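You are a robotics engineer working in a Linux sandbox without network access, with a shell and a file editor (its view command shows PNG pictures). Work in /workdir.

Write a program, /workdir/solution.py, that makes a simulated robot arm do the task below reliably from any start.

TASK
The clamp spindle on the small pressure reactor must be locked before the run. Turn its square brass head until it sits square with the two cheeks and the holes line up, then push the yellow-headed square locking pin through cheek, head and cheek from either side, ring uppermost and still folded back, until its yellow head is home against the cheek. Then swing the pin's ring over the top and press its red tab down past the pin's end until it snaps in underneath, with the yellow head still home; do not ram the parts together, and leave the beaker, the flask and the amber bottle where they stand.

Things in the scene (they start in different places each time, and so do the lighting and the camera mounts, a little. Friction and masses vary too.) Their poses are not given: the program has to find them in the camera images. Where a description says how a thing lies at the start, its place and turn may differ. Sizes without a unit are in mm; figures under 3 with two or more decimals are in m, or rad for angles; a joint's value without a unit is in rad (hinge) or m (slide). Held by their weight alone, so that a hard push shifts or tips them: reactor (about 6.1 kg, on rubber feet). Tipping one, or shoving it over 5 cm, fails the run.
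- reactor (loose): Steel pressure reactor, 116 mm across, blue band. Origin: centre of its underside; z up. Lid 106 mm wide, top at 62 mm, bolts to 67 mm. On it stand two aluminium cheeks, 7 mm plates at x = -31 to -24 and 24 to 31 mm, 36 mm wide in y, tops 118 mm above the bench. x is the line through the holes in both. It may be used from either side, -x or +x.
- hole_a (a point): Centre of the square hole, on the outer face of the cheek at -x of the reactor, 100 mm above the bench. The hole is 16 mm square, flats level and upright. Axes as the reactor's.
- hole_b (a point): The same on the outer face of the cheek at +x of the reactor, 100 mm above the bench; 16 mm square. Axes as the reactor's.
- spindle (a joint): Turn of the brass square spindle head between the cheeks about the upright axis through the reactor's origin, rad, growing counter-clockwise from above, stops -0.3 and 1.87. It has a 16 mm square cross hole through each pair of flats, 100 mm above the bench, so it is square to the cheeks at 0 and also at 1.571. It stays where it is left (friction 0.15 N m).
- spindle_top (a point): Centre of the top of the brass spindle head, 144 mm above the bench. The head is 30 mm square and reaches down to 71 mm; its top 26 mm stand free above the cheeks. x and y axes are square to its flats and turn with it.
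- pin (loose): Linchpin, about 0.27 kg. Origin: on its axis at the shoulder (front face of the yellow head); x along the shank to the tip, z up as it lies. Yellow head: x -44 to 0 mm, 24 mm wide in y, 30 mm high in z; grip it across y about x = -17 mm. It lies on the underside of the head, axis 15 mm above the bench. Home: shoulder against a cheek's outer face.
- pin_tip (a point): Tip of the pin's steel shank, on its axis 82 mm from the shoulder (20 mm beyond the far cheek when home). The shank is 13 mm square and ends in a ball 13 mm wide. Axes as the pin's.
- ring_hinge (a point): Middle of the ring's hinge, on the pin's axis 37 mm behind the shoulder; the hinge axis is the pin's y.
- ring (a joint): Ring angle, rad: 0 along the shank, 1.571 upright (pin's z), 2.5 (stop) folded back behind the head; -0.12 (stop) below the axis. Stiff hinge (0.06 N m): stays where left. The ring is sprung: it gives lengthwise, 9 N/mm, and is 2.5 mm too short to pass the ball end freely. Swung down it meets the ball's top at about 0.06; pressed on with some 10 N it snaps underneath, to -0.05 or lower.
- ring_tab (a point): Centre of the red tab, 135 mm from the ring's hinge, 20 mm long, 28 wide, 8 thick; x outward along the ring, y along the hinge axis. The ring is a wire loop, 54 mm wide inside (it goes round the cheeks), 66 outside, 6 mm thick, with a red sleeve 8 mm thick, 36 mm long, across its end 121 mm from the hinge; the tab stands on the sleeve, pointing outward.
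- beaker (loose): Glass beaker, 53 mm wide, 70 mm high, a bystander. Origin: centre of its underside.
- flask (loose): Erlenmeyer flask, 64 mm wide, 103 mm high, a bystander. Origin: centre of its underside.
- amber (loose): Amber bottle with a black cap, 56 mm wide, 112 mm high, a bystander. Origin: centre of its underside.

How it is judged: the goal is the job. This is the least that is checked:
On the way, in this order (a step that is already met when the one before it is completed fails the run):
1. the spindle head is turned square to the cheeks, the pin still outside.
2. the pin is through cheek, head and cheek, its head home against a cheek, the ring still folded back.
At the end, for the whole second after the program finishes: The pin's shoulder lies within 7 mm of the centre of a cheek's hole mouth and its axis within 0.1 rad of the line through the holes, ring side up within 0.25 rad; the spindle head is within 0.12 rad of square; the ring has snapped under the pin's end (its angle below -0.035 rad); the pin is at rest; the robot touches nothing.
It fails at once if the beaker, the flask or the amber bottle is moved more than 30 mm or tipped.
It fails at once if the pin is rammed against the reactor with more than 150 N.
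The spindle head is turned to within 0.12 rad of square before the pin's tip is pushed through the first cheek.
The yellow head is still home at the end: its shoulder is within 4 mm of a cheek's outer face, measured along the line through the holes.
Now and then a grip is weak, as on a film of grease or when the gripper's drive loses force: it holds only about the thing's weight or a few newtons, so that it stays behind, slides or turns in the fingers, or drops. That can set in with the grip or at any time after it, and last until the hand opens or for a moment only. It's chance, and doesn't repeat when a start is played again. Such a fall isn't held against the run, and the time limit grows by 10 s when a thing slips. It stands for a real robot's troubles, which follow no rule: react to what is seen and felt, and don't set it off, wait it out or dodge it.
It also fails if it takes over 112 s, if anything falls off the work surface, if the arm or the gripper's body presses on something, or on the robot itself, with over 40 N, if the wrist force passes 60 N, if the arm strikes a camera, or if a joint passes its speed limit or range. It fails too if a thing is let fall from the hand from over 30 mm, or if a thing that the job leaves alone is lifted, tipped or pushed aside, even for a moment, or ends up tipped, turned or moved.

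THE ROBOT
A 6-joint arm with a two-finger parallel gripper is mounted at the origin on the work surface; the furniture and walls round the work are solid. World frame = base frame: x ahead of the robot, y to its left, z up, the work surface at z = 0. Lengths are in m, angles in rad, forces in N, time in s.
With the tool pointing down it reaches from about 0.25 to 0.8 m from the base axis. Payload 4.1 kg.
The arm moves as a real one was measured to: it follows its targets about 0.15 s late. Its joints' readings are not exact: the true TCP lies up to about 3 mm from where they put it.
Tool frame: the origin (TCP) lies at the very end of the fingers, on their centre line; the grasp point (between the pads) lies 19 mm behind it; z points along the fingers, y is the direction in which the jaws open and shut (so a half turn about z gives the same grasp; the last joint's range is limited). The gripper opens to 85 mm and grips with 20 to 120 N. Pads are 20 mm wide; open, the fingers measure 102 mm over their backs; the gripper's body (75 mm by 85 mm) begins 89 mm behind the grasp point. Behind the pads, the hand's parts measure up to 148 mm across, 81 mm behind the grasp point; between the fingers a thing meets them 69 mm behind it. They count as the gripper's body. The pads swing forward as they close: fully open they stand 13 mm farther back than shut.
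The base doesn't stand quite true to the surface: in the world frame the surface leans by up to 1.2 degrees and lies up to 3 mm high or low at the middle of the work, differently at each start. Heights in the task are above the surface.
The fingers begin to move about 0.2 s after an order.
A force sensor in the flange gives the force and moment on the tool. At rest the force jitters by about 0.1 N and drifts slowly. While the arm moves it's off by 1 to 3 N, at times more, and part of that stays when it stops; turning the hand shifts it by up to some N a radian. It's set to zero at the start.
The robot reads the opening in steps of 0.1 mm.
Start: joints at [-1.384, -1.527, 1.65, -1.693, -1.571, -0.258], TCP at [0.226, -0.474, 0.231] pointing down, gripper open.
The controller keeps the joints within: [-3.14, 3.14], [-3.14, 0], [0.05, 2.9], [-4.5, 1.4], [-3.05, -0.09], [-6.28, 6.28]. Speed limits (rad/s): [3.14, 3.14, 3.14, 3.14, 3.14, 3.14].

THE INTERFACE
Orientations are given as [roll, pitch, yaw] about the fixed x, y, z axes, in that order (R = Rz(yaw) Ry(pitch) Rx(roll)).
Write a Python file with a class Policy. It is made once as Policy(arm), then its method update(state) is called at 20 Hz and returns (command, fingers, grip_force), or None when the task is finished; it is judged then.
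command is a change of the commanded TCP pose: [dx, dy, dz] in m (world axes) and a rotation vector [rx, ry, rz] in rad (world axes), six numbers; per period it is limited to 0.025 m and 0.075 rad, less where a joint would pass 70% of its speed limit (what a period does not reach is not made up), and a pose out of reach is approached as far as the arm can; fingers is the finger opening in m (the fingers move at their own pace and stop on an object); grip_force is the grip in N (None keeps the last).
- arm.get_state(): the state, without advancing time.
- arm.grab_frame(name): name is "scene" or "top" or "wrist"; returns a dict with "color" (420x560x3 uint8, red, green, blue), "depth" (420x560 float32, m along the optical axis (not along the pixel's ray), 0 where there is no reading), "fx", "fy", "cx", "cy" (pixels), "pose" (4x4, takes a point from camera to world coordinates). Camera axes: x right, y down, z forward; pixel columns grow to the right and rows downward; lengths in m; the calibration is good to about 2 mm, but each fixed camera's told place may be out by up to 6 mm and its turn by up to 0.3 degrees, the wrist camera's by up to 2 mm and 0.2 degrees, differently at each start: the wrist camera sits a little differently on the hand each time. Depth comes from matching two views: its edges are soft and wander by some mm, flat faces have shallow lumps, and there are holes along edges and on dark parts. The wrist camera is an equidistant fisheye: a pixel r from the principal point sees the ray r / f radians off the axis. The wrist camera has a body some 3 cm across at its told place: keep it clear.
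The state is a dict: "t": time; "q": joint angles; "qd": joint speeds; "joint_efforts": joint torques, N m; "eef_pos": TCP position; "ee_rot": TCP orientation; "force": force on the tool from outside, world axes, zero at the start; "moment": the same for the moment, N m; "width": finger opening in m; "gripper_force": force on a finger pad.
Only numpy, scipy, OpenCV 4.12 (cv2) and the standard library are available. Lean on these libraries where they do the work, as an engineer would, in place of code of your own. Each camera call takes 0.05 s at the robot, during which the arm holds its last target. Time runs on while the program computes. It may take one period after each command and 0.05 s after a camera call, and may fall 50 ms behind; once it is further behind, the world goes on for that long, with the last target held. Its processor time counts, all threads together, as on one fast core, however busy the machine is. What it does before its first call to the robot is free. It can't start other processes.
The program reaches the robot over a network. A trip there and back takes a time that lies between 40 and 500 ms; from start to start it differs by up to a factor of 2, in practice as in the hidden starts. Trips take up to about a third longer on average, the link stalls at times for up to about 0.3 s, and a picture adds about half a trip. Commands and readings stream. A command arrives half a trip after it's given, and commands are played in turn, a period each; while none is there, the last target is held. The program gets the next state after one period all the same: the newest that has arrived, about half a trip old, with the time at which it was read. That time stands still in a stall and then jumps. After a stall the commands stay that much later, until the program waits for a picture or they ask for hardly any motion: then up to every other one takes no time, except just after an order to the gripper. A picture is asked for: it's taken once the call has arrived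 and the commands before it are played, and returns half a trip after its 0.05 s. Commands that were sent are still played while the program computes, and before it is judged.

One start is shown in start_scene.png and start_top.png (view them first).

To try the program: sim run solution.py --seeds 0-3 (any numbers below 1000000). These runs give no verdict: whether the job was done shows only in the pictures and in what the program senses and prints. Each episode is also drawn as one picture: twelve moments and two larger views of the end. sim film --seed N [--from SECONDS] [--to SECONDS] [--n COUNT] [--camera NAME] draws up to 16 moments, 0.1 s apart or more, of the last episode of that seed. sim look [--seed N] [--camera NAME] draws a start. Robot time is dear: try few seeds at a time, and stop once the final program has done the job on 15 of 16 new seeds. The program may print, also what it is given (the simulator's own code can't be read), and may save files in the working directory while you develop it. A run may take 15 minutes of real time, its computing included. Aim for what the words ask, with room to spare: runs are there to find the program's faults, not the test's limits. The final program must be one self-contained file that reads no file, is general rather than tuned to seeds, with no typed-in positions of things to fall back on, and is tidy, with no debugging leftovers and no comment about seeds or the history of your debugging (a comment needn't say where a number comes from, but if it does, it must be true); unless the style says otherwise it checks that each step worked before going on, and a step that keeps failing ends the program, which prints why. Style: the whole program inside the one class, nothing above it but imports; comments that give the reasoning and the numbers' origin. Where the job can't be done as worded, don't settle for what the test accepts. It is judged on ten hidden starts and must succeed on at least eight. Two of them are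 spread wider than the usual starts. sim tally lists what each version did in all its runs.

View /workdir/start_scene.png

View /workdir/start_top.png

```bash
cd /workdir; ls -la; sim --help; sim run --help; sim film --help; sim look --help; nproc; python3 -V
```

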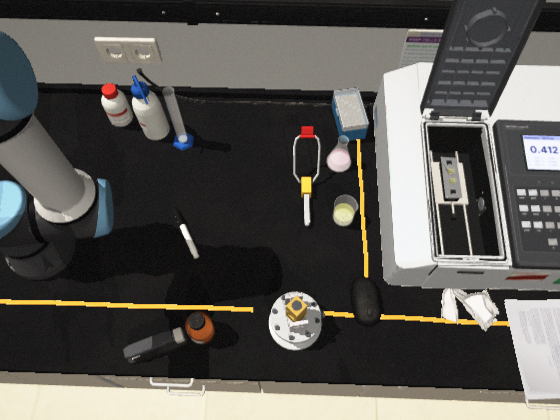

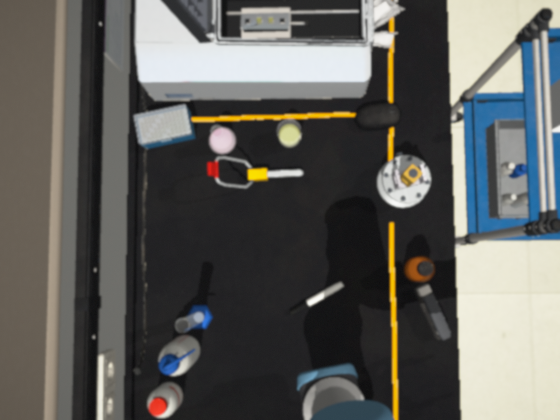

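```text
total 636
drwxr-xr-x  3 agent agent   4096 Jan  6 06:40 .
drwxr-xr-x 23 root  root    4096 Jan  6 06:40 ..
drwxr-xr-x  2 agent agent   4096 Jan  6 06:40 pics
-rw-r--r--  1 agent agent 379369 Jan  1  1970 start_scene.png
-rw-r--r--  1 agent agent 255592 Jan  1  1970 start_top.png
usage: sim [-h] {run,look,film,tally} ...

positional arguments:
  {run,look,film,tally}

options:
  -h, --help            show this help message and exit
usage: sim run [-h] [--seeds SEEDS] [--film] program

positional arguments:
  program

options:
  -h, --help     show this help message and exit
  --seeds SEEDS
  --film
usage: sim film [-h] [--seed SEED] [--from START] [--to STOP] [--n N]
                [--camera CAMERA]

options:
  -h, --help       show this help message and exit
  --seed SEED
  --from START
  --to STOP
  --n N
  --camera CAMERA
usage: sim look [-h] [--seed SEED] [--camera CAMERA]

options:
  -h, --help       show this help message and exit
  --seed SEED
  --camera CAMERA
4
Python 3.13.15
```

```bash
cd /workdir; for s in 0 1 2 3 4 5 6 7; do sim look --seed $s --camera top; done; sim look --seed 0 --camera wrist; sim look --seed 0; ls pics; sim tally
```

```text
picture: /workdir/pics/look_1.png
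picture: /workdir/pics/look_2.png
picture: /workdir/pics/look_3.png
picture: /workdir/pics/look_4.png
picture: /workdir/pics/look_5.png
picture: /workdir/pics/look_6.png
picture: /workdir/pics/look_7.png
picture: /workdir/pics/look_8.png
picture: /workdir/pics/look_9.png
picture: /workdir/pics/look_10.png
look_1.png
look_10.png
look_2.png
look_3.png
look_4.png
look_5.png
look_6.png
look_7.png
look_8.png
look_9.png
no runs yet
```

```bash
cd /workdir; python3 -c "
import cv2,numpy as np
I=[cv2.imread(f'pics/look_{i}.png') for i in range(1,11)]
print([i.shape for i in I])
I=[cv2.resize(i,(560,420)) for i in I[:9]]
cv2.imwrite('m.png',np.vstack([np.hstack(I[k:k+3]) for k in (0,3,6)]))"
```

View /workdir/m.png

```text
[(420, 560, 3), (420, 560, 3), (420, 560, 3), (420, 560, 3), (420, 560, 3), (420, 560, 3), (420, 560, 3), (420, 560, 3), (420, 560, 3), (420, 560, 3)]
```

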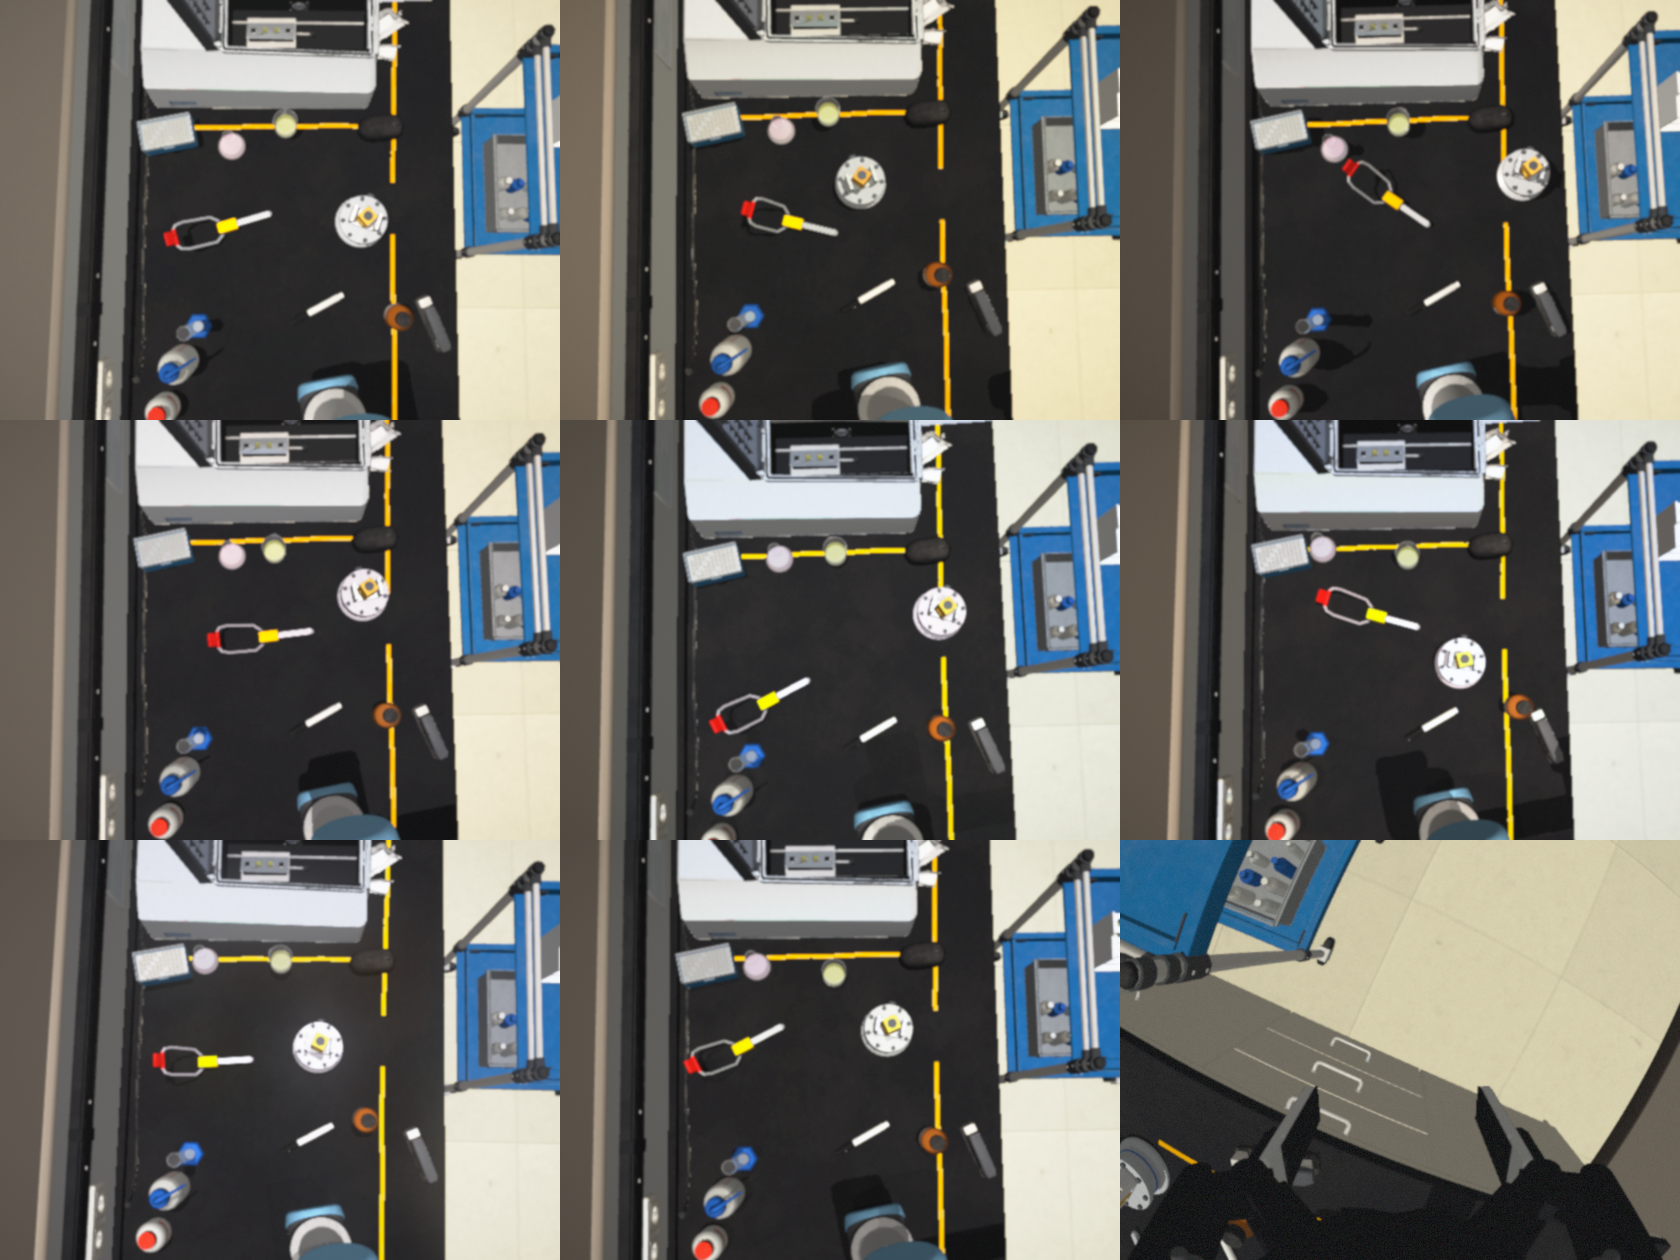

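```bash
cd /workdir; mkdir -p d; cat > p0.py <<'E'
import numpy as np, pickle, time
class Policy:
    def __init__(s, arm):
        s.arm=arm; s.n=0
    def update(s, st):
        if s.n==0:
            print(st)
            F={}
            for c in ('scene','top','wrist'):
                F[c]=s.arm.grab_frame(c); print(c, s.arm.get_state()['t'], {k:v for k,v in F[c].items() if k not in('color','depth')})
            pickle.dump((st,F),open('/workdir/d/f0_%d.pkl'%(time.time()*1000%1e8),'wb'))
        s.n+=1
        print(st['t'])
        if s.n>4: return None
        return np.zeros(6),0.085,None
E
sim run p0.py --seeds 0; ls d pics
```

```text
seed 0: ran (2.23 s)
  peaks (forces smoothed over 0.04 s; joint_speed as a share of its limit): {'wrist_N': 0.03, 'joint_speed': 0.0}
  printed:
    {'t': 0.0, 'q': array([-1.384104, -1.527108,  1.649616, -1.6932  , -1.5708  , -0.25812 ]), 'qd': array([ 0.00067699, -0.00032536, -0.00099918, -0.0004248 , -0.00092384,
            0.00017844]), 'joint_efforts': array([-1.75069767e-01, -2.44096849e+01, -2.29913970e+01, -2.57739393e+00,
           -4.15970833e-03,  1.71401019e-02]), 'eef_pos': array([ 0.22588436, -0.47389988,  0.23115494]), 'ee_rot': array([-3.14156957e+00,  1.01808248e-04, -1.12598400e+00]), 'force': array([0., 0., 0.]), 'moment': array([-4.26964389e-05, -6.00752536e-04,  3.63401457e-04]), 'gripper_force': 0.0, 'width': 0.085412}
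    scene 0.1667 {'fx': 499.1872250812556, 'fy': 499.1872250812556, 'cx': 280.6130661779014, 'cy': 198.83349242367385, 'pose': array([[ 0.99472717,  0.08248184, -0.06094751,  0.58586916],
           [ 0.10148455, -0.87735587,  0.46898568, -0.43308657],
           [-0.01478986, -0.47269803, -0.88110036,  1.07524713],
           [ 0.        ,  0.        ,  0.        ,  1.        ]])}
    top 0.3917 {'fx': 617.3891849187642, 'fy': 617.3891849187642, 'cx': 291.13907413362557, 'cy': 208.0483752229612, 'pose': array([[ 0.00265399, -0.99360988,  0.1128378 ,  0.40082657],
           [-0.99995407, -0.00159773,  0.00945026,  0.0945113 ],
           [-0.00920959, -0.1128577 , -0.99356848,  1.41784091],
           [ 0.        ,  0.        ,  0.        ,  1.        ]])}
    wrist 0.6083 {'fx': 358.7371275039704, 'fy': 358.7371275039704, 'cx': 282.25734189169174, 'cy': 203.5272804010344, 'pose': array([[-9.02411724e-01, -4.15143823e-01, -1.15363282e-01,
             2.58424971e-01],
           [-4.30874759e-01,  8.69372025e-01,  2.41948806e-01,
            -5.47222347e-01],
           [-1.49941666e-04,  2.68044565e-01, -9.63406502e-01,
             4.20163145e-01],
           [ 0.00000000e+00,  0.00000000e+00,  0.00000000e+00,
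             1.00000000e+00]])}
    0.0
    0.6583
    0.7083
    0.7583
    0.8083
seed 0 drawn, picture: /workdir/pics/film_1_0.png
1 run
d:
f0_17687618.pkl

pics:
film_1_0.png
look_1.png
look_10.png
look_2.png
look_3.png
look_4.png
look_5.png
look_6.png
look_7.png
look_8.png
look_9.png
```

```bash
cd /workdir; cat > v.py <<'E'
import numpy as np, cv2, pickle, glob
def cloud(f, fish):
    v,u=np.mgrid[:420,:560]; x=(u-f['cx'])/f['fx']; y=(v-f['cy'])/f['fy']
    if fish:
        r=np.hypot(x,y); k=np.tan(np.minimum(r,1.5))/np.maximum(r,1e-9); x=x*k;y=y*k
    P=np.stack([x,y,np.ones_like(x)],-1)*f['depth'][...,None]
    return P@f['pose'][:3,:3].T+f['pose'][:3,3]
def zimg(f,fish,lo=-.02,hi=.16):
    z=cloud(f,fish)[...,2]
    im=cv2.applyColorMap(np.clip((z-lo)/(hi-lo)*255,0,255).astype(np.uint8),cv2.COLORMAP_TURBO); im[f['depth']==0]=0
    return im
E
python3 -c "
from v import *
st,F=pickle.load(open(glob.glob('d/f0*')[0],'rb'))
rows=[np.hstack([F[c]['color'][...,::-1],zimg(F[c],c=='wrist')]) for c in F]
cv2.imwrite('m.png',np.vstack(rows))
for c in ('top','scene'):
  P=cloud(F[c],0); m=(F[c]['depth']>0)&(abs(P[...,2])<.02)&(P[...,0]>.25)&(P[...,0]<.65)&(abs(P[...,1])<.3)
  Q=P[m]
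  for i in range(4):
    A=np.c_[Q[:,:2],np.ones(len(Q))]; w=np.linalg.lstsq(A,Q[:,2],rcond=None)[0]; r=Q[:,2]-A@w; Q=Q[abs(r)<2.5*r.std()]
  print(c,w,r.std(),len(Q))
"
```

View /workdir/m.png

```text
top [-0.00295555  0.01287508  0.00498318] 0.0038041974544122206 37276
scene [-0.00571389  0.01448746  0.01062279] 0.0026076514228318354 32737
```

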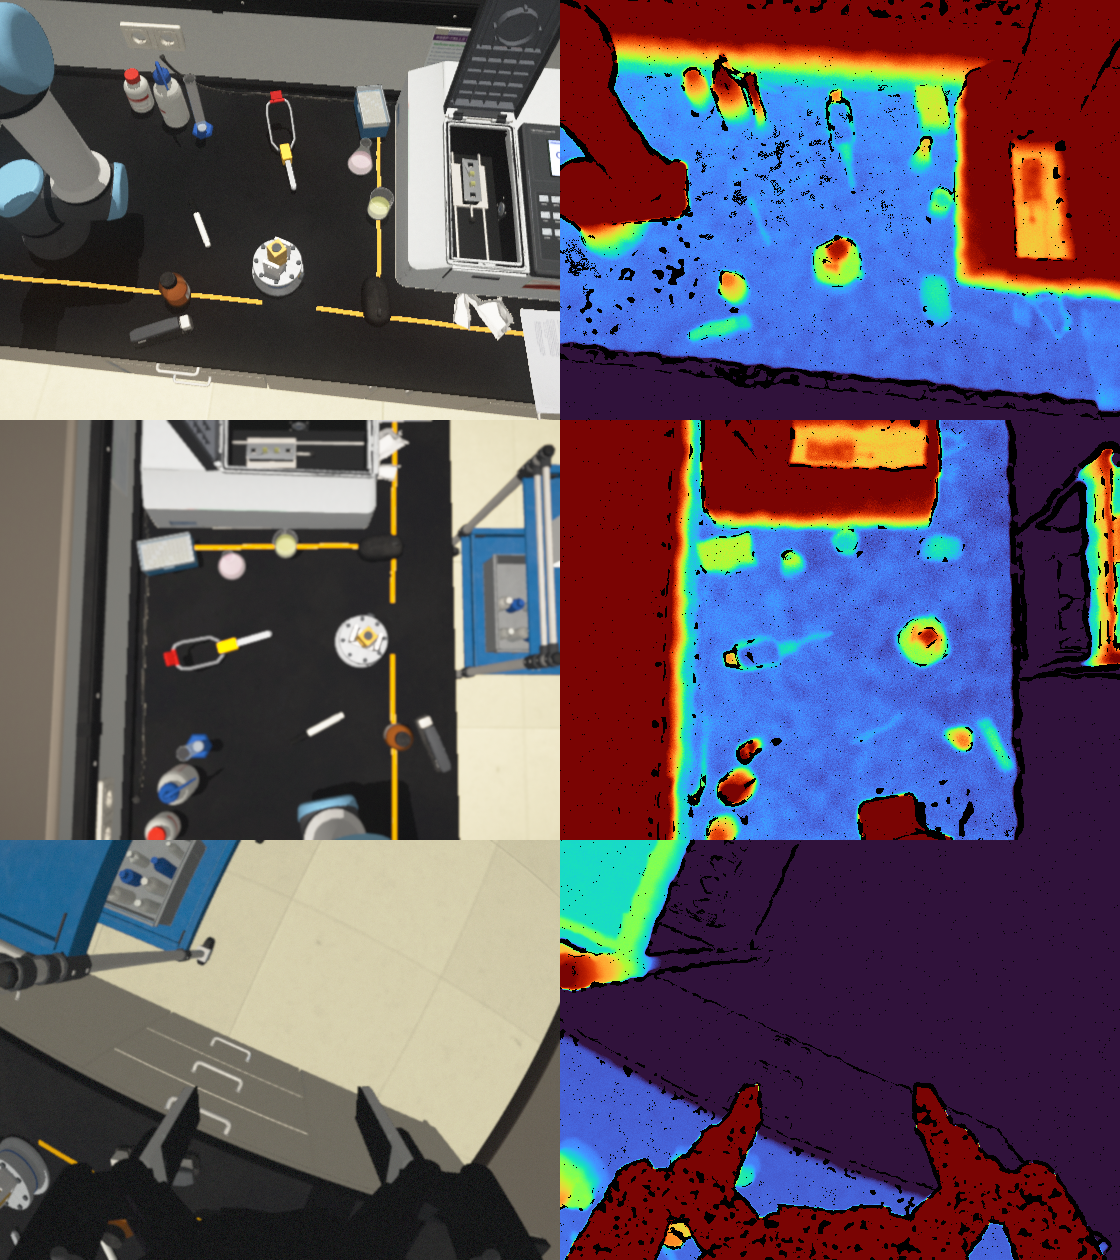

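```bash
cd /workdir; cat > p1.py <<'E'
import numpy as np, pickle, time, cv2
from scipy.spatial.transform import Rotation as Ro
class Policy:
    def __init__(s, arm):
        s.arm=arm; s.g=None; s.F=[]; s.L=[]; s.w=0.085
    def update(s, st):
        s.st=st
        if s.g is None:
            s.p=st['eef_pos'].copy(); s.R=Ro.from_euler('xyz',st['ee_rot']); s.g=s.run()
        c=next(s.g,None)
        s.L.append((st,s.p.copy(),s.R.as_euler('xyz')))
        if c is None:
            pickle.dump((s.F,s.L),open('/workdir/d/f1_%d.pkl'%(time.time()*1000%1e8),'wb')); return None
        return c,s.w,40
    def move(s,p,yaw,v=.25,pitch=0):
        R=Ro.from_euler('xyz',[np.pi,pitch,yaw]); dp=np.array(p)-s.p; dr=(R*s.R.inv()).as_rotvec()
        n=int(max(np.linalg.norm(dp)/v,np.linalg.norm(dr)/.8,.3)*1.57/.05)
        u=np.diff((1-np.cos(np.linspace(0,np.pi,n+1)))/2)
        for k in u:
            s.p=s.p+dp*k; s.R=Ro.from_rotvec(dr*k)*s.R
            yield np.r_[dp*k,dr*k]
        for i in range(14): yield np.zeros(6)
    def grab(s,c):
        f=s.arm.grab_frame(c); f['name']=c; f['st']=s.st; s.F.append(f); return f
    def run(s):
        f=s.grab('top'); s.grab('scene')
        v,u=np.mgrid[:420,:560]; x=(u-f['cx'])/f['fx']; y=(v-f['cy'])/f['fy']
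        P=(np.stack([x,y,np.ones_like(x)],-1)*f['depth'][...,None])@f['pose'][:3,:3].T+f['pose'][:3,3]
        h=cv2.cvtColor(f['color'],cv2.COLOR_RGB2HSV)
        ok=(P[...,0]>.3)&(P[...,0]<.66)&(abs(P[...,1])<.36)&(f['depth']>0)
        ye=ok&(h[...,0]>17)&(h[...,0]<35)&(h[...,1]>120)&(h[...,2]>120)
        r=np.median(P[ye&(P[...,2]>.1)],0); q=np.median(P[ye&(P[...,2]<.06)&(P[...,2]>.018)&(P[...,1]>0)],0)
        print(r,q)
        yield from s.move([r[0],r[1]+.06,.2],-1.57); s.grab('wrist')
        yield from s.move([r[0],r[1]+.06,.155],-1.57); s.grab('wrist')
        yield from s.move([r[0],r[1],.17],-1.57); s.grab('wrist')
        yield from s.move([r[0],r[1]+.14,.13],-1.57); s.grab('wrist')
        yield from s.move([r[0],r[1]+.14,.17],-1.57); 
        yield from s.move([r[0]-.06,r[1],.17],0); s.grab('wrist')
        s.w=0
        yield from s.move([q[0],q[1]+.02,.15],-1.57); s.grab('wrist')
        s.w=.05
        yield from s.move([q[0],q[1],.08],-1.4); s.grab('wrist')
E
sim run p1.py --seeds 0; cat > show.py <<'E'
from v import *
import sys,os
fn=max(glob.glob('d/f1*'),key=os.path.getmtime)
F,L=pickle.load(open(fn,'rb'))
W=[f for f in F if f['name']=='wrist']
im=[f['color'][...,::-1] for f in W]+[zimg(W[1],1),zimg(W[6],1,-.01,.05)]
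cv2.imwrite('m.png',np.vstack([np.hstack(im[k:k+3]) for k in (0,3,6)]))
for st,p,e in L[::3]: print('%.2f'%st['t'],(p*1e3).round(1),((st['eef_pos']-p)*1e3).round(2),st['force'].round(1),st['width'])
E
python3 show.py
```

View /workdir/m.png

```text
seed 0: ran (21.35 s)
  peaks (forces smoothed over 0.04 s; joint_speed as a share of its limit): {'wrist_N': 1.34, 'joint_speed': 0.36}
  printed:
    [ 0.52444588 -0.04708775  0.13740803] [0.51724604 0.25326569 0.03229221]
seed 0 drawn, picture: /workdir/pics/film_2_0.png
1 run
0.00 [ 226.  -473.7  231.1] [-0.15 -0.24  0.02] [0. 0. 0.] 0.085412
0.54 [ 228.2 -470.1  230.9] [-2.33 -3.82  0.25] [-0.   0.1 -0. ] 0.085412
0.69 [ 233.  -462.3  230.4] [ -6.77 -11.03   0.69] [-0.6 -0.1  0. ] 0.085412
0.84 [ 240.3 -450.5  229.7] [-12.06 -19.68   1.24] [-0.4 -0.6 -0. ] 0.08501900000000001
0.99 [ 249.9 -434.7  228.6] [-17.26 -28.18   1.78] [-0.2 -0.2 -0.3] 0.08501900000000001
1.14 [ 261.8 -415.4  227.4] [-22.12 -36.17   2.31] [-0.2 -0.2 -0.2] 0.08501900000000001
1.29 [ 275.6 -392.8  226. ] [-26.6  -43.55   2.78] [-1.  -1.  -0.1] 0.08501900000000001
1.44 [ 291.2 -367.4  224.3] [-30.59 -50.19   3.24] [ 0.  -1.3 -0.3] 0.08501900000000001
1.59 [ 308.3 -339.6  222.6] [-34.03 -55.93   3.61] [-0.2  0.2  0.3] 0.08501900000000001
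1.74 [ 326.5 -309.8  220.7] [-36.85 -60.69   3.91] [ 0.6 -0.2  0.1] 0.08501900000000001
1.89 [ 345.6 -278.6  218.7] [-39.03 -64.39   4.16] [ 1.4 -0.4  0.2] 0.08501900000000001
2.04 [ 365.3 -246.6  216.6] [-40.54 -66.97   4.32] [ 1.3 -0.4 -0.4] 0.08501900000000001
2.19 [ 385.1 -214.4  214.5] [-41.33 -68.38   4.41] [ 0.2 -0.6 -0.3] 0.08501900000000001
2.34 [ 404.7 -182.3  212.5] [-41.4  -68.62   4.47] [ 1.5  0.  -0.2] 0.08501900000000001
2.49 [ 423.8 -151.2  210.5] [-40.8  -67.59   4.33] [ 0.4 -0.8 -0.7] 0.08501900000000001
2.64 [ 442.1 -121.4  208.6] [-39.46 -65.42   4.18] [ 1.5 -0.7 -0.3] 0.08501900000000001
2.79 [459.1 -93.6 206.8] [-37.45 -62.06   4.  ] [ 2.  -0.5 -0.8] 0.08501900000000001
2.94 [474.7 -68.2 205.2] [-34.78 -57.61   3.73] [ 2.7 -0.3 -0.1] 0.08501900000000001
3.09 [488.6 -45.6 203.7] [-31.48 -52.13   3.38] [2.  0.4 0.2] 0.08501900000000001
3.24 [500.4 -26.3 202.5] [-27.65 -45.71   2.97] [ 2.3 -1.3  0.2] 0.08501900000000001
3.39 [510.1 -10.5 201.5] [-23.3  -38.49   2.51] [ 1.7 -1.3  0.2] 0.08501900000000001
3.54 [517.3   1.3 200.7] [-18.55 -30.6    2.  ] [ 2.7 -1.3 -1.1] 0.08501900000000001
3.69 [522.1   9.1 200.2] [-13.46 -22.17   1.43] [ 2.3 -1.5 -0.2] 0.08501900000000001
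3.84 [524.3  12.7 200. ] [ -8.1  -13.36   0.86] [ 2.6 -1.2  0. ] 0.08501900000000001
3.99 [524.4  12.9 200. ] [-3.21 -5.26  0.39] [ 2.4 -0.5  0.3] 0.08501900000000001
4.14 [524.4  12.9 200. ] [-0.7  -1.13  0.05] [ 2.5 -1.7 -0.3] 0.08501900000000001
4.29 [524.4  12.9 200. ] [-0.1  -0.16 -0.  ] [ 2.4 -1.2 -0.3] 0.08501900000000001
4.44 [524.4  12.9 200. ] [-0.02 -0.03  0.  ] [ 2.7 -1.4 -0.3] 0.08501900000000001
4.59 [524.4  12.9 200. ] [ 0.01 -0.02  0.01] [ 2.7 -1.3 -0.4] 0.08501900000000001
4.97 [524.4  12.9 188.8] [ 1.000e-02 -0.000e+00  1.125e+01] [ 2.5 -1.5 -0.5] 0.08501900000000001
5.12 [524.4  12.9 166.3] [ 1.000e-01 -2.000e-02  3.291e+01] [ 1.8 -1.5  0.2] 0.08501900000000001
5.28 [524.4  12.9 155. ] [ 0.27 -0.06 33.07] [ 2.6 -1.6  0.7] 0.08501900000000001
5.42 [524.4  12.9 155. ] [ 0.1  -0.03 13.4 ] [ 2.4 -1.1 -0.5] 0.08501900000000001
5.58 [524.4  12.9 155. ] [-0.14  0.03  2.28] [ 2.6 -1.  -0.3] 0.08501900000000001
5.72 [524.4  12.9 155. ] [-0.03 -0.01  0.31] [ 2.8 -1.3  0.4] 0.08501900000000001
5.88 [524.4  12.9 155. ] [ 0.   -0.01  0.05] [ 2.7 -1.2  0.3] 0.08501900000000001
6.03 [524.4  11.1 155.5] [ 0.01  1.8  -0.43] [ 2.8 -1.   0.3] 0.08501900000000001
6.41 [524.4 -11.9 161.2] [-0.   24.79 -6.2 ] [ 2.8 -0.9  0.2] 0.08501900000000001
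6.56 [524.4 -40.1 168.2] [-4.000e-02  4.895e+01 -1.225e+01] [ 1.7 -0.5 -0.6] 0.08501900000000001
6.71 [524.4 -47.1 170. ] [ 0.12 36.76 -9.19] [ 3.4 -0.1  0.2] 0.08501900000000001
6.86 [524.4 -47.1 170. ] [ 0.24 11.95 -2.97] [ 2.8 -1.8  0.7] 0.08501900000000001
7.01 [524.4 -47.1 170. ] [ 0.09  1.79 -0.47] [ 2.5 -1.3 -0.1] 0.08501900000000001
7.16 [524.4 -47.1 170. ] [ 0.04  0.23 -0.07] [ 2.6 -0.4  0.1] 0.08501900000000001
7.31 [524.4 -47.1 170. ] [ 0.    0.03 -0.02] [ 2.9 -0.5 -0.3] 0.08501900000000001
7.69 [524.4 -42.9 168.8] [ 0.   -4.23  1.21] [ 3.1 -0.3 -0.3] 0.08501900000000001
7.84 [524.4 -22.1 162.9] [ 1.000e-02 -2.484e+01  7.110e+00] [ 2.9 -0.7 -0.1] 0.08501900000000001
7.99 [524.4  10.8 153.5] [  0.08 -52.2   14.91] [ 2.  -2.7  0.1] 0.08501900000000001
8.14 [524.4  46.9 143.2] [  0.23 -68.82  19.64] [ 1.9 -2.4  0.4] 0.08501900000000001
8.29 [524.4  76.5 134.7] [  0.39 -67.43  19.25] [ 3.4 -1.8 -0.3] 0.08501900000000001
8.44 [524.4  91.8 130.3] [  0.4  -48.04  13.71] [ 1.9 -1.6 -0. ] 0.08501900000000001
8.59 [524.4  92.9 130. ] [  0.22 -20.03   5.71] [ 2.7 -0.9 -0.8] 0.08501900000000001
8.74 [524.4  92.9 130. ] [-0.01 -4.23  1.19] [ 3.  -0.7 -0. ] 0.08501900000000001
8.89 [524.4  92.9 130. ] [-0.02 -0.58  0.16] [ 2.5 -1.3  0.1] 0.08501900000000001
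9.04 [524.4  92.9 130. ] [ 0.   -0.07  0.03] [ 2.5 -1.5  0.2] 0.08501900000000001
9.19 [524.4  92.9 130. ] [ 0.   -0.01  0.01] [ 2.3 -1.8  0.2] 0.08501900000000001
9.58 [524.4  92.9 140. ] [  0.  -0. -10.] [ 2.4 -1.7  0.1] 0.08501900000000001
9.73 [524.4  92.9 160. ] [ -0.1    0.   -29.24] [ 2.6 -1.5 -0.8] 0.08501900000000001
9.88 [524.4  92.9 170. ] [ -0.08   0.   -29.64] [ 2.3 -1.5 -1.1] 0.08501900000000001
10.03 [524.4  92.9 170. ] [ 1.400e-01 -1.000e-02 -1.277e+01] [ 2.8  0.1 -1. ] 0.08501900000000001
10.18 [524.4  92.9 170. ] [ 0.22 -0.02 -2.25] [ 2.7 -0.9 -0.3] 0.08501900000000001
10.33 [524.4  92.9 170. ] [ 0.06 -0.01 -0.29] [ 2.9 -1.2 -0.6] 0.08501900000000001
10.48 [524.4  92.9 170. ] [ 0.02 -0.01 -0.03] [ 2.9 -1.1 -0.5] 0.08501900000000001
10.63 [524.4  92.8 170. ] [ 0.05  0.08 -0.01] [ 2.7 -1.2 -0.3] 0.08501900000000001
10.78 [523.8  91.4 170. ] [ 0.63  1.47 -0.01] [ 2.7 -1.3 -0.4] 0.08501900000000001
10.93 [522.5  88.4 170. ] [1.86 4.27 0.  ] [ 2.9 -1.2 -0.8] 0.08501900000000001
11.08 [520.6  83.8 170. ] [ 3.26  7.62 -0.  ] [ 2.6 -1.2 -1. ] 0.08501900000000001
11.23 [518.   77.8 170. ] [ 4.64 10.83 -0.  ] [ 2.4  0.  -0.2] 0.08501900000000001
11.38 [514.8  70.5 170. ] [ 5.92e+00  1.38e+01 -1.00e-02] [ 2.  -0.4 -0.1] 0.08501900000000001
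11.53 [511.2  62.  170. ] [ 7.05 16.42 -0.  ] [ 1.7 -0.3  0.1] 0.08501900000000001
11.68 [507.2  52.6 170. ] [ 8.02 18.67 -0.  ] [ 1.6 -0.4  0.8] 0.08501900000000001
11.83 [502.8  42.5 170. ] [8.810e+00 2.046e+01 1.000e-02] [ 0.4 -0.  -0.3] 0.08501900000000001
11.98 [498.3  31.9 170. ] [9.380e+00 2.176e+01 1.000e-02] [0.5 0.2 0.1] 0.08501900000000001
12.13 [493.7  21.1 170. ] [ 9.71 22.58  0.  ] [-0.6  0.5 -0.6] 0.08501900000000001
12.28 [489.1  10.4 170. ] [9.830e+00 2.282e+01 2.000e-02] [-1.3  0.8 -0.4] 0.08501900000000001
12.43 [ 4.846e+02 -1.000e-01  1.700e+02] [9.700e+00 2.253e+01 1.000e-02] [-2.5  1.1  0.2] 0.08501900000000001
12.58 [480.3 -10.  170. ] [9.36e+00 2.17e+01 2.00e-02] [-2.8  0.8 -0.3] 0.08501900000000001
12.73 [476.4 -19.1 170. ] [8.790e+00 2.036e+01 2.000e-02] [-4.3 -0.3  0.2] 0.08501900000000001
12.88 [473.  -27.2 170. ] [ 8.04 18.52  0.06] [-5.   0.1  0.2] 0.08501900000000001
13.03 [470.  -34.1 170. ] [7.020e+00 1.627e+01 1.000e-02] [-4.9 -0.9  0.2] 0.08501900000000001
13.18 [467.6 -39.7 170. ] [5.880e+00 1.362e+01 1.000e-02] [-5.6 -0.7  0.2] 0.08501900000000001
13.33 [465.9 -43.8 170. ] [4.590e+00 1.062e+01 1.000e-02] [-6.2 -1.3 -0.1] 0.08501900000000001
13.48 [464.8 -46.3 170. ] [3.2  7.39 0.01] [-6.9 -1.3 -0.1] 0.08501900000000001
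13.63 [464.4 -47.1 170. ] [1.73 3.99 0.01] [-6.7 -2.3 -0.4] 0.08501900000000001
13.78 [464.4 -47.1 170. ] [0.57 1.31 0.  ] [-6.5 -1.9  0.2] 0.08501900000000001
13.93 [464.4 -47.1 170. ] [ 0.1   0.21 -0.01] [-6.9 -1.9  0.3] 0.08501900000000001
14.08 [464.4 -47.1 170. ] [0.02 0.02 0.01] [-6.9 -1.9  0.2] 0.08501900000000001
14.23 [464.4 -47.1 170. ] [ 0.01 -0.    0.  ] [-6.9 -2.   0.3] 0.08501900000000001
14.38 [464.5 -46.9 170. ] [-0.03 -0.22  0.01] [-7.  -1.9 -0.2] 0.08501900000000001
14.77 [465.  -43.7 169.8] [-0.55 -3.4   0.22] [-6.7 -1.9  0. ] 0.08501900000000001
14.92 [466.1 -36.8 169.4] [-1.61 -9.79  0.62] [-6.7 -2.7 -0.3] 0.08501900000000001
15.07 [467.9 -26.3 168.7] [ -2.82 -17.17   1.07] [-7.  -2.7  0.1] 0.06654800000000001
15.22 [470.1 -12.5 167.8] [ -3.98 -24.34   1.52] [-6.5 -2.9 -0.4] 0.044147000000000006
15.37 [472.9   4.3 166.8] [ -5.05 -30.95   1.92] [-6.4 -3.  -0.4] 0.021615000000000002
15.52 [476.1  23.7 165.6] [ -5.99 -36.81   2.3 ] [-6.9 -2.7  0.1] 0.000524
15.67 [479.7  45.2 164.2] [ -6.81 -42.04   2.64] [-4.9 -1.9 -0.5] 0.0
15.82 [483.5  68.3 162.8] [ -7.57 -46.82   2.91] [-5.1 -1.6  0.2] 0.0
15.97 [487.5  92.5 161.3] [ -8.06 -49.95   3.13] [-4.5 -0.6 -0.6] 0.0
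16.12 [491.5 117.2 159.7] [ -8.33 -51.81   3.27] [-3.4 -0.7  0.3] 0.0
16.27 [495.6 141.8 158.2] [ -8.41 -52.41   3.32] [-2.8 -1.2 -0.2] 0.0
16.40 [499.5 165.7 156.7] [ -8.75 -54.51   3.45] [-3.7 -1.1  0.4] 0.0
16.57 [503.3 188.4 155.3] [ -8.11 -50.38   3.18] [-1.7  1.4 -0. ] 0.0
16.72 [506.7 209.2 154. ] [ -8.75 -53.92   3.39] [-1.3  0.5 -0.2] 0.0
16.87 [509.8 227.8 152.8] [ -8.21 -51.01   3.23] [ 0.3 -0.7  0.2] 0.0
17.02 [512.4 243.6 151.8] [ -7.29 -45.31   2.87] [ 0.1 -0.1  0.4] 0.0
17.17 [514.5 256.4 151.1] [ -6.19 -38.32   2.42] [ 0.9 -0.2  0.6] 0.0
17.32 [516.  265.7 150.5] [ -4.92 -30.39   1.91] [ 1.2 -0.7 -0.1] 0.0
17.47 [516.9 271.4 150.1] [ -3.5  -21.72   1.38] [ 2.3 -1.2 -0.5] 0.0
17.62 [517.2 273.3 150. ] [ -2.04 -12.54   0.8 ] [ 2.5 -0.5 -0.4] 0.0
17.77 [517.2 273.3 150. ] [-0.82 -4.97  0.3 ] [ 2.  -1.1 -0.4] 0.0
17.92 [517.2 273.3 150. ] [-0.19 -1.11  0.05] [ 2.7 -0.9 -0.1] 0.0
18.07 [517.2 273.3 150. ] [-0.04 -0.15 -0.  ] [ 2.8 -1.1  0.5] 0.0
18.22 [517.2 273.3 150. ] [ 0.   -0.03  0.01] [ 2.9 -1.5  0.2] 0.0
18.37 [517.2 272.7 147.9] [-0.01  0.6   2.1 ] [ 2.7 -1.6  0.1] 0.0
18.76 [517.2 265.  121.1] [1.000e-02 8.270e+00 2.893e+01] [ 2.7 -1.4  0.1] 0.0
18.91 [517.2 255.6  88.2] [ 0.3  16.38 57.3 ] [ 3.2 -0.8  1.6] 0.0
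19.06 [517.2 253.3  80. ] [ 0.5  11.96 41.41] [ 1.8 -1.   1.1] 0.018471
19.21 [517.2 253.3  80. ] [ 0.06  3.63 12.52] [ 1.6 -0.7 -0.3] 0.040872000000000006
19.36 [517.2 253.3  80. ] [-0.11  0.49  1.78] [ 1.  -1.  -1.1] 0.050042
19.51 [517.2 253.3  80. ] [-0.02  0.05  0.23] [ 1.8 -0.5  0.4] 0.050042
19.66 [517.2 253.3  80. ] [ 0.   -0.    0.02] [1.7 0.2 0.5] 0.050042
```

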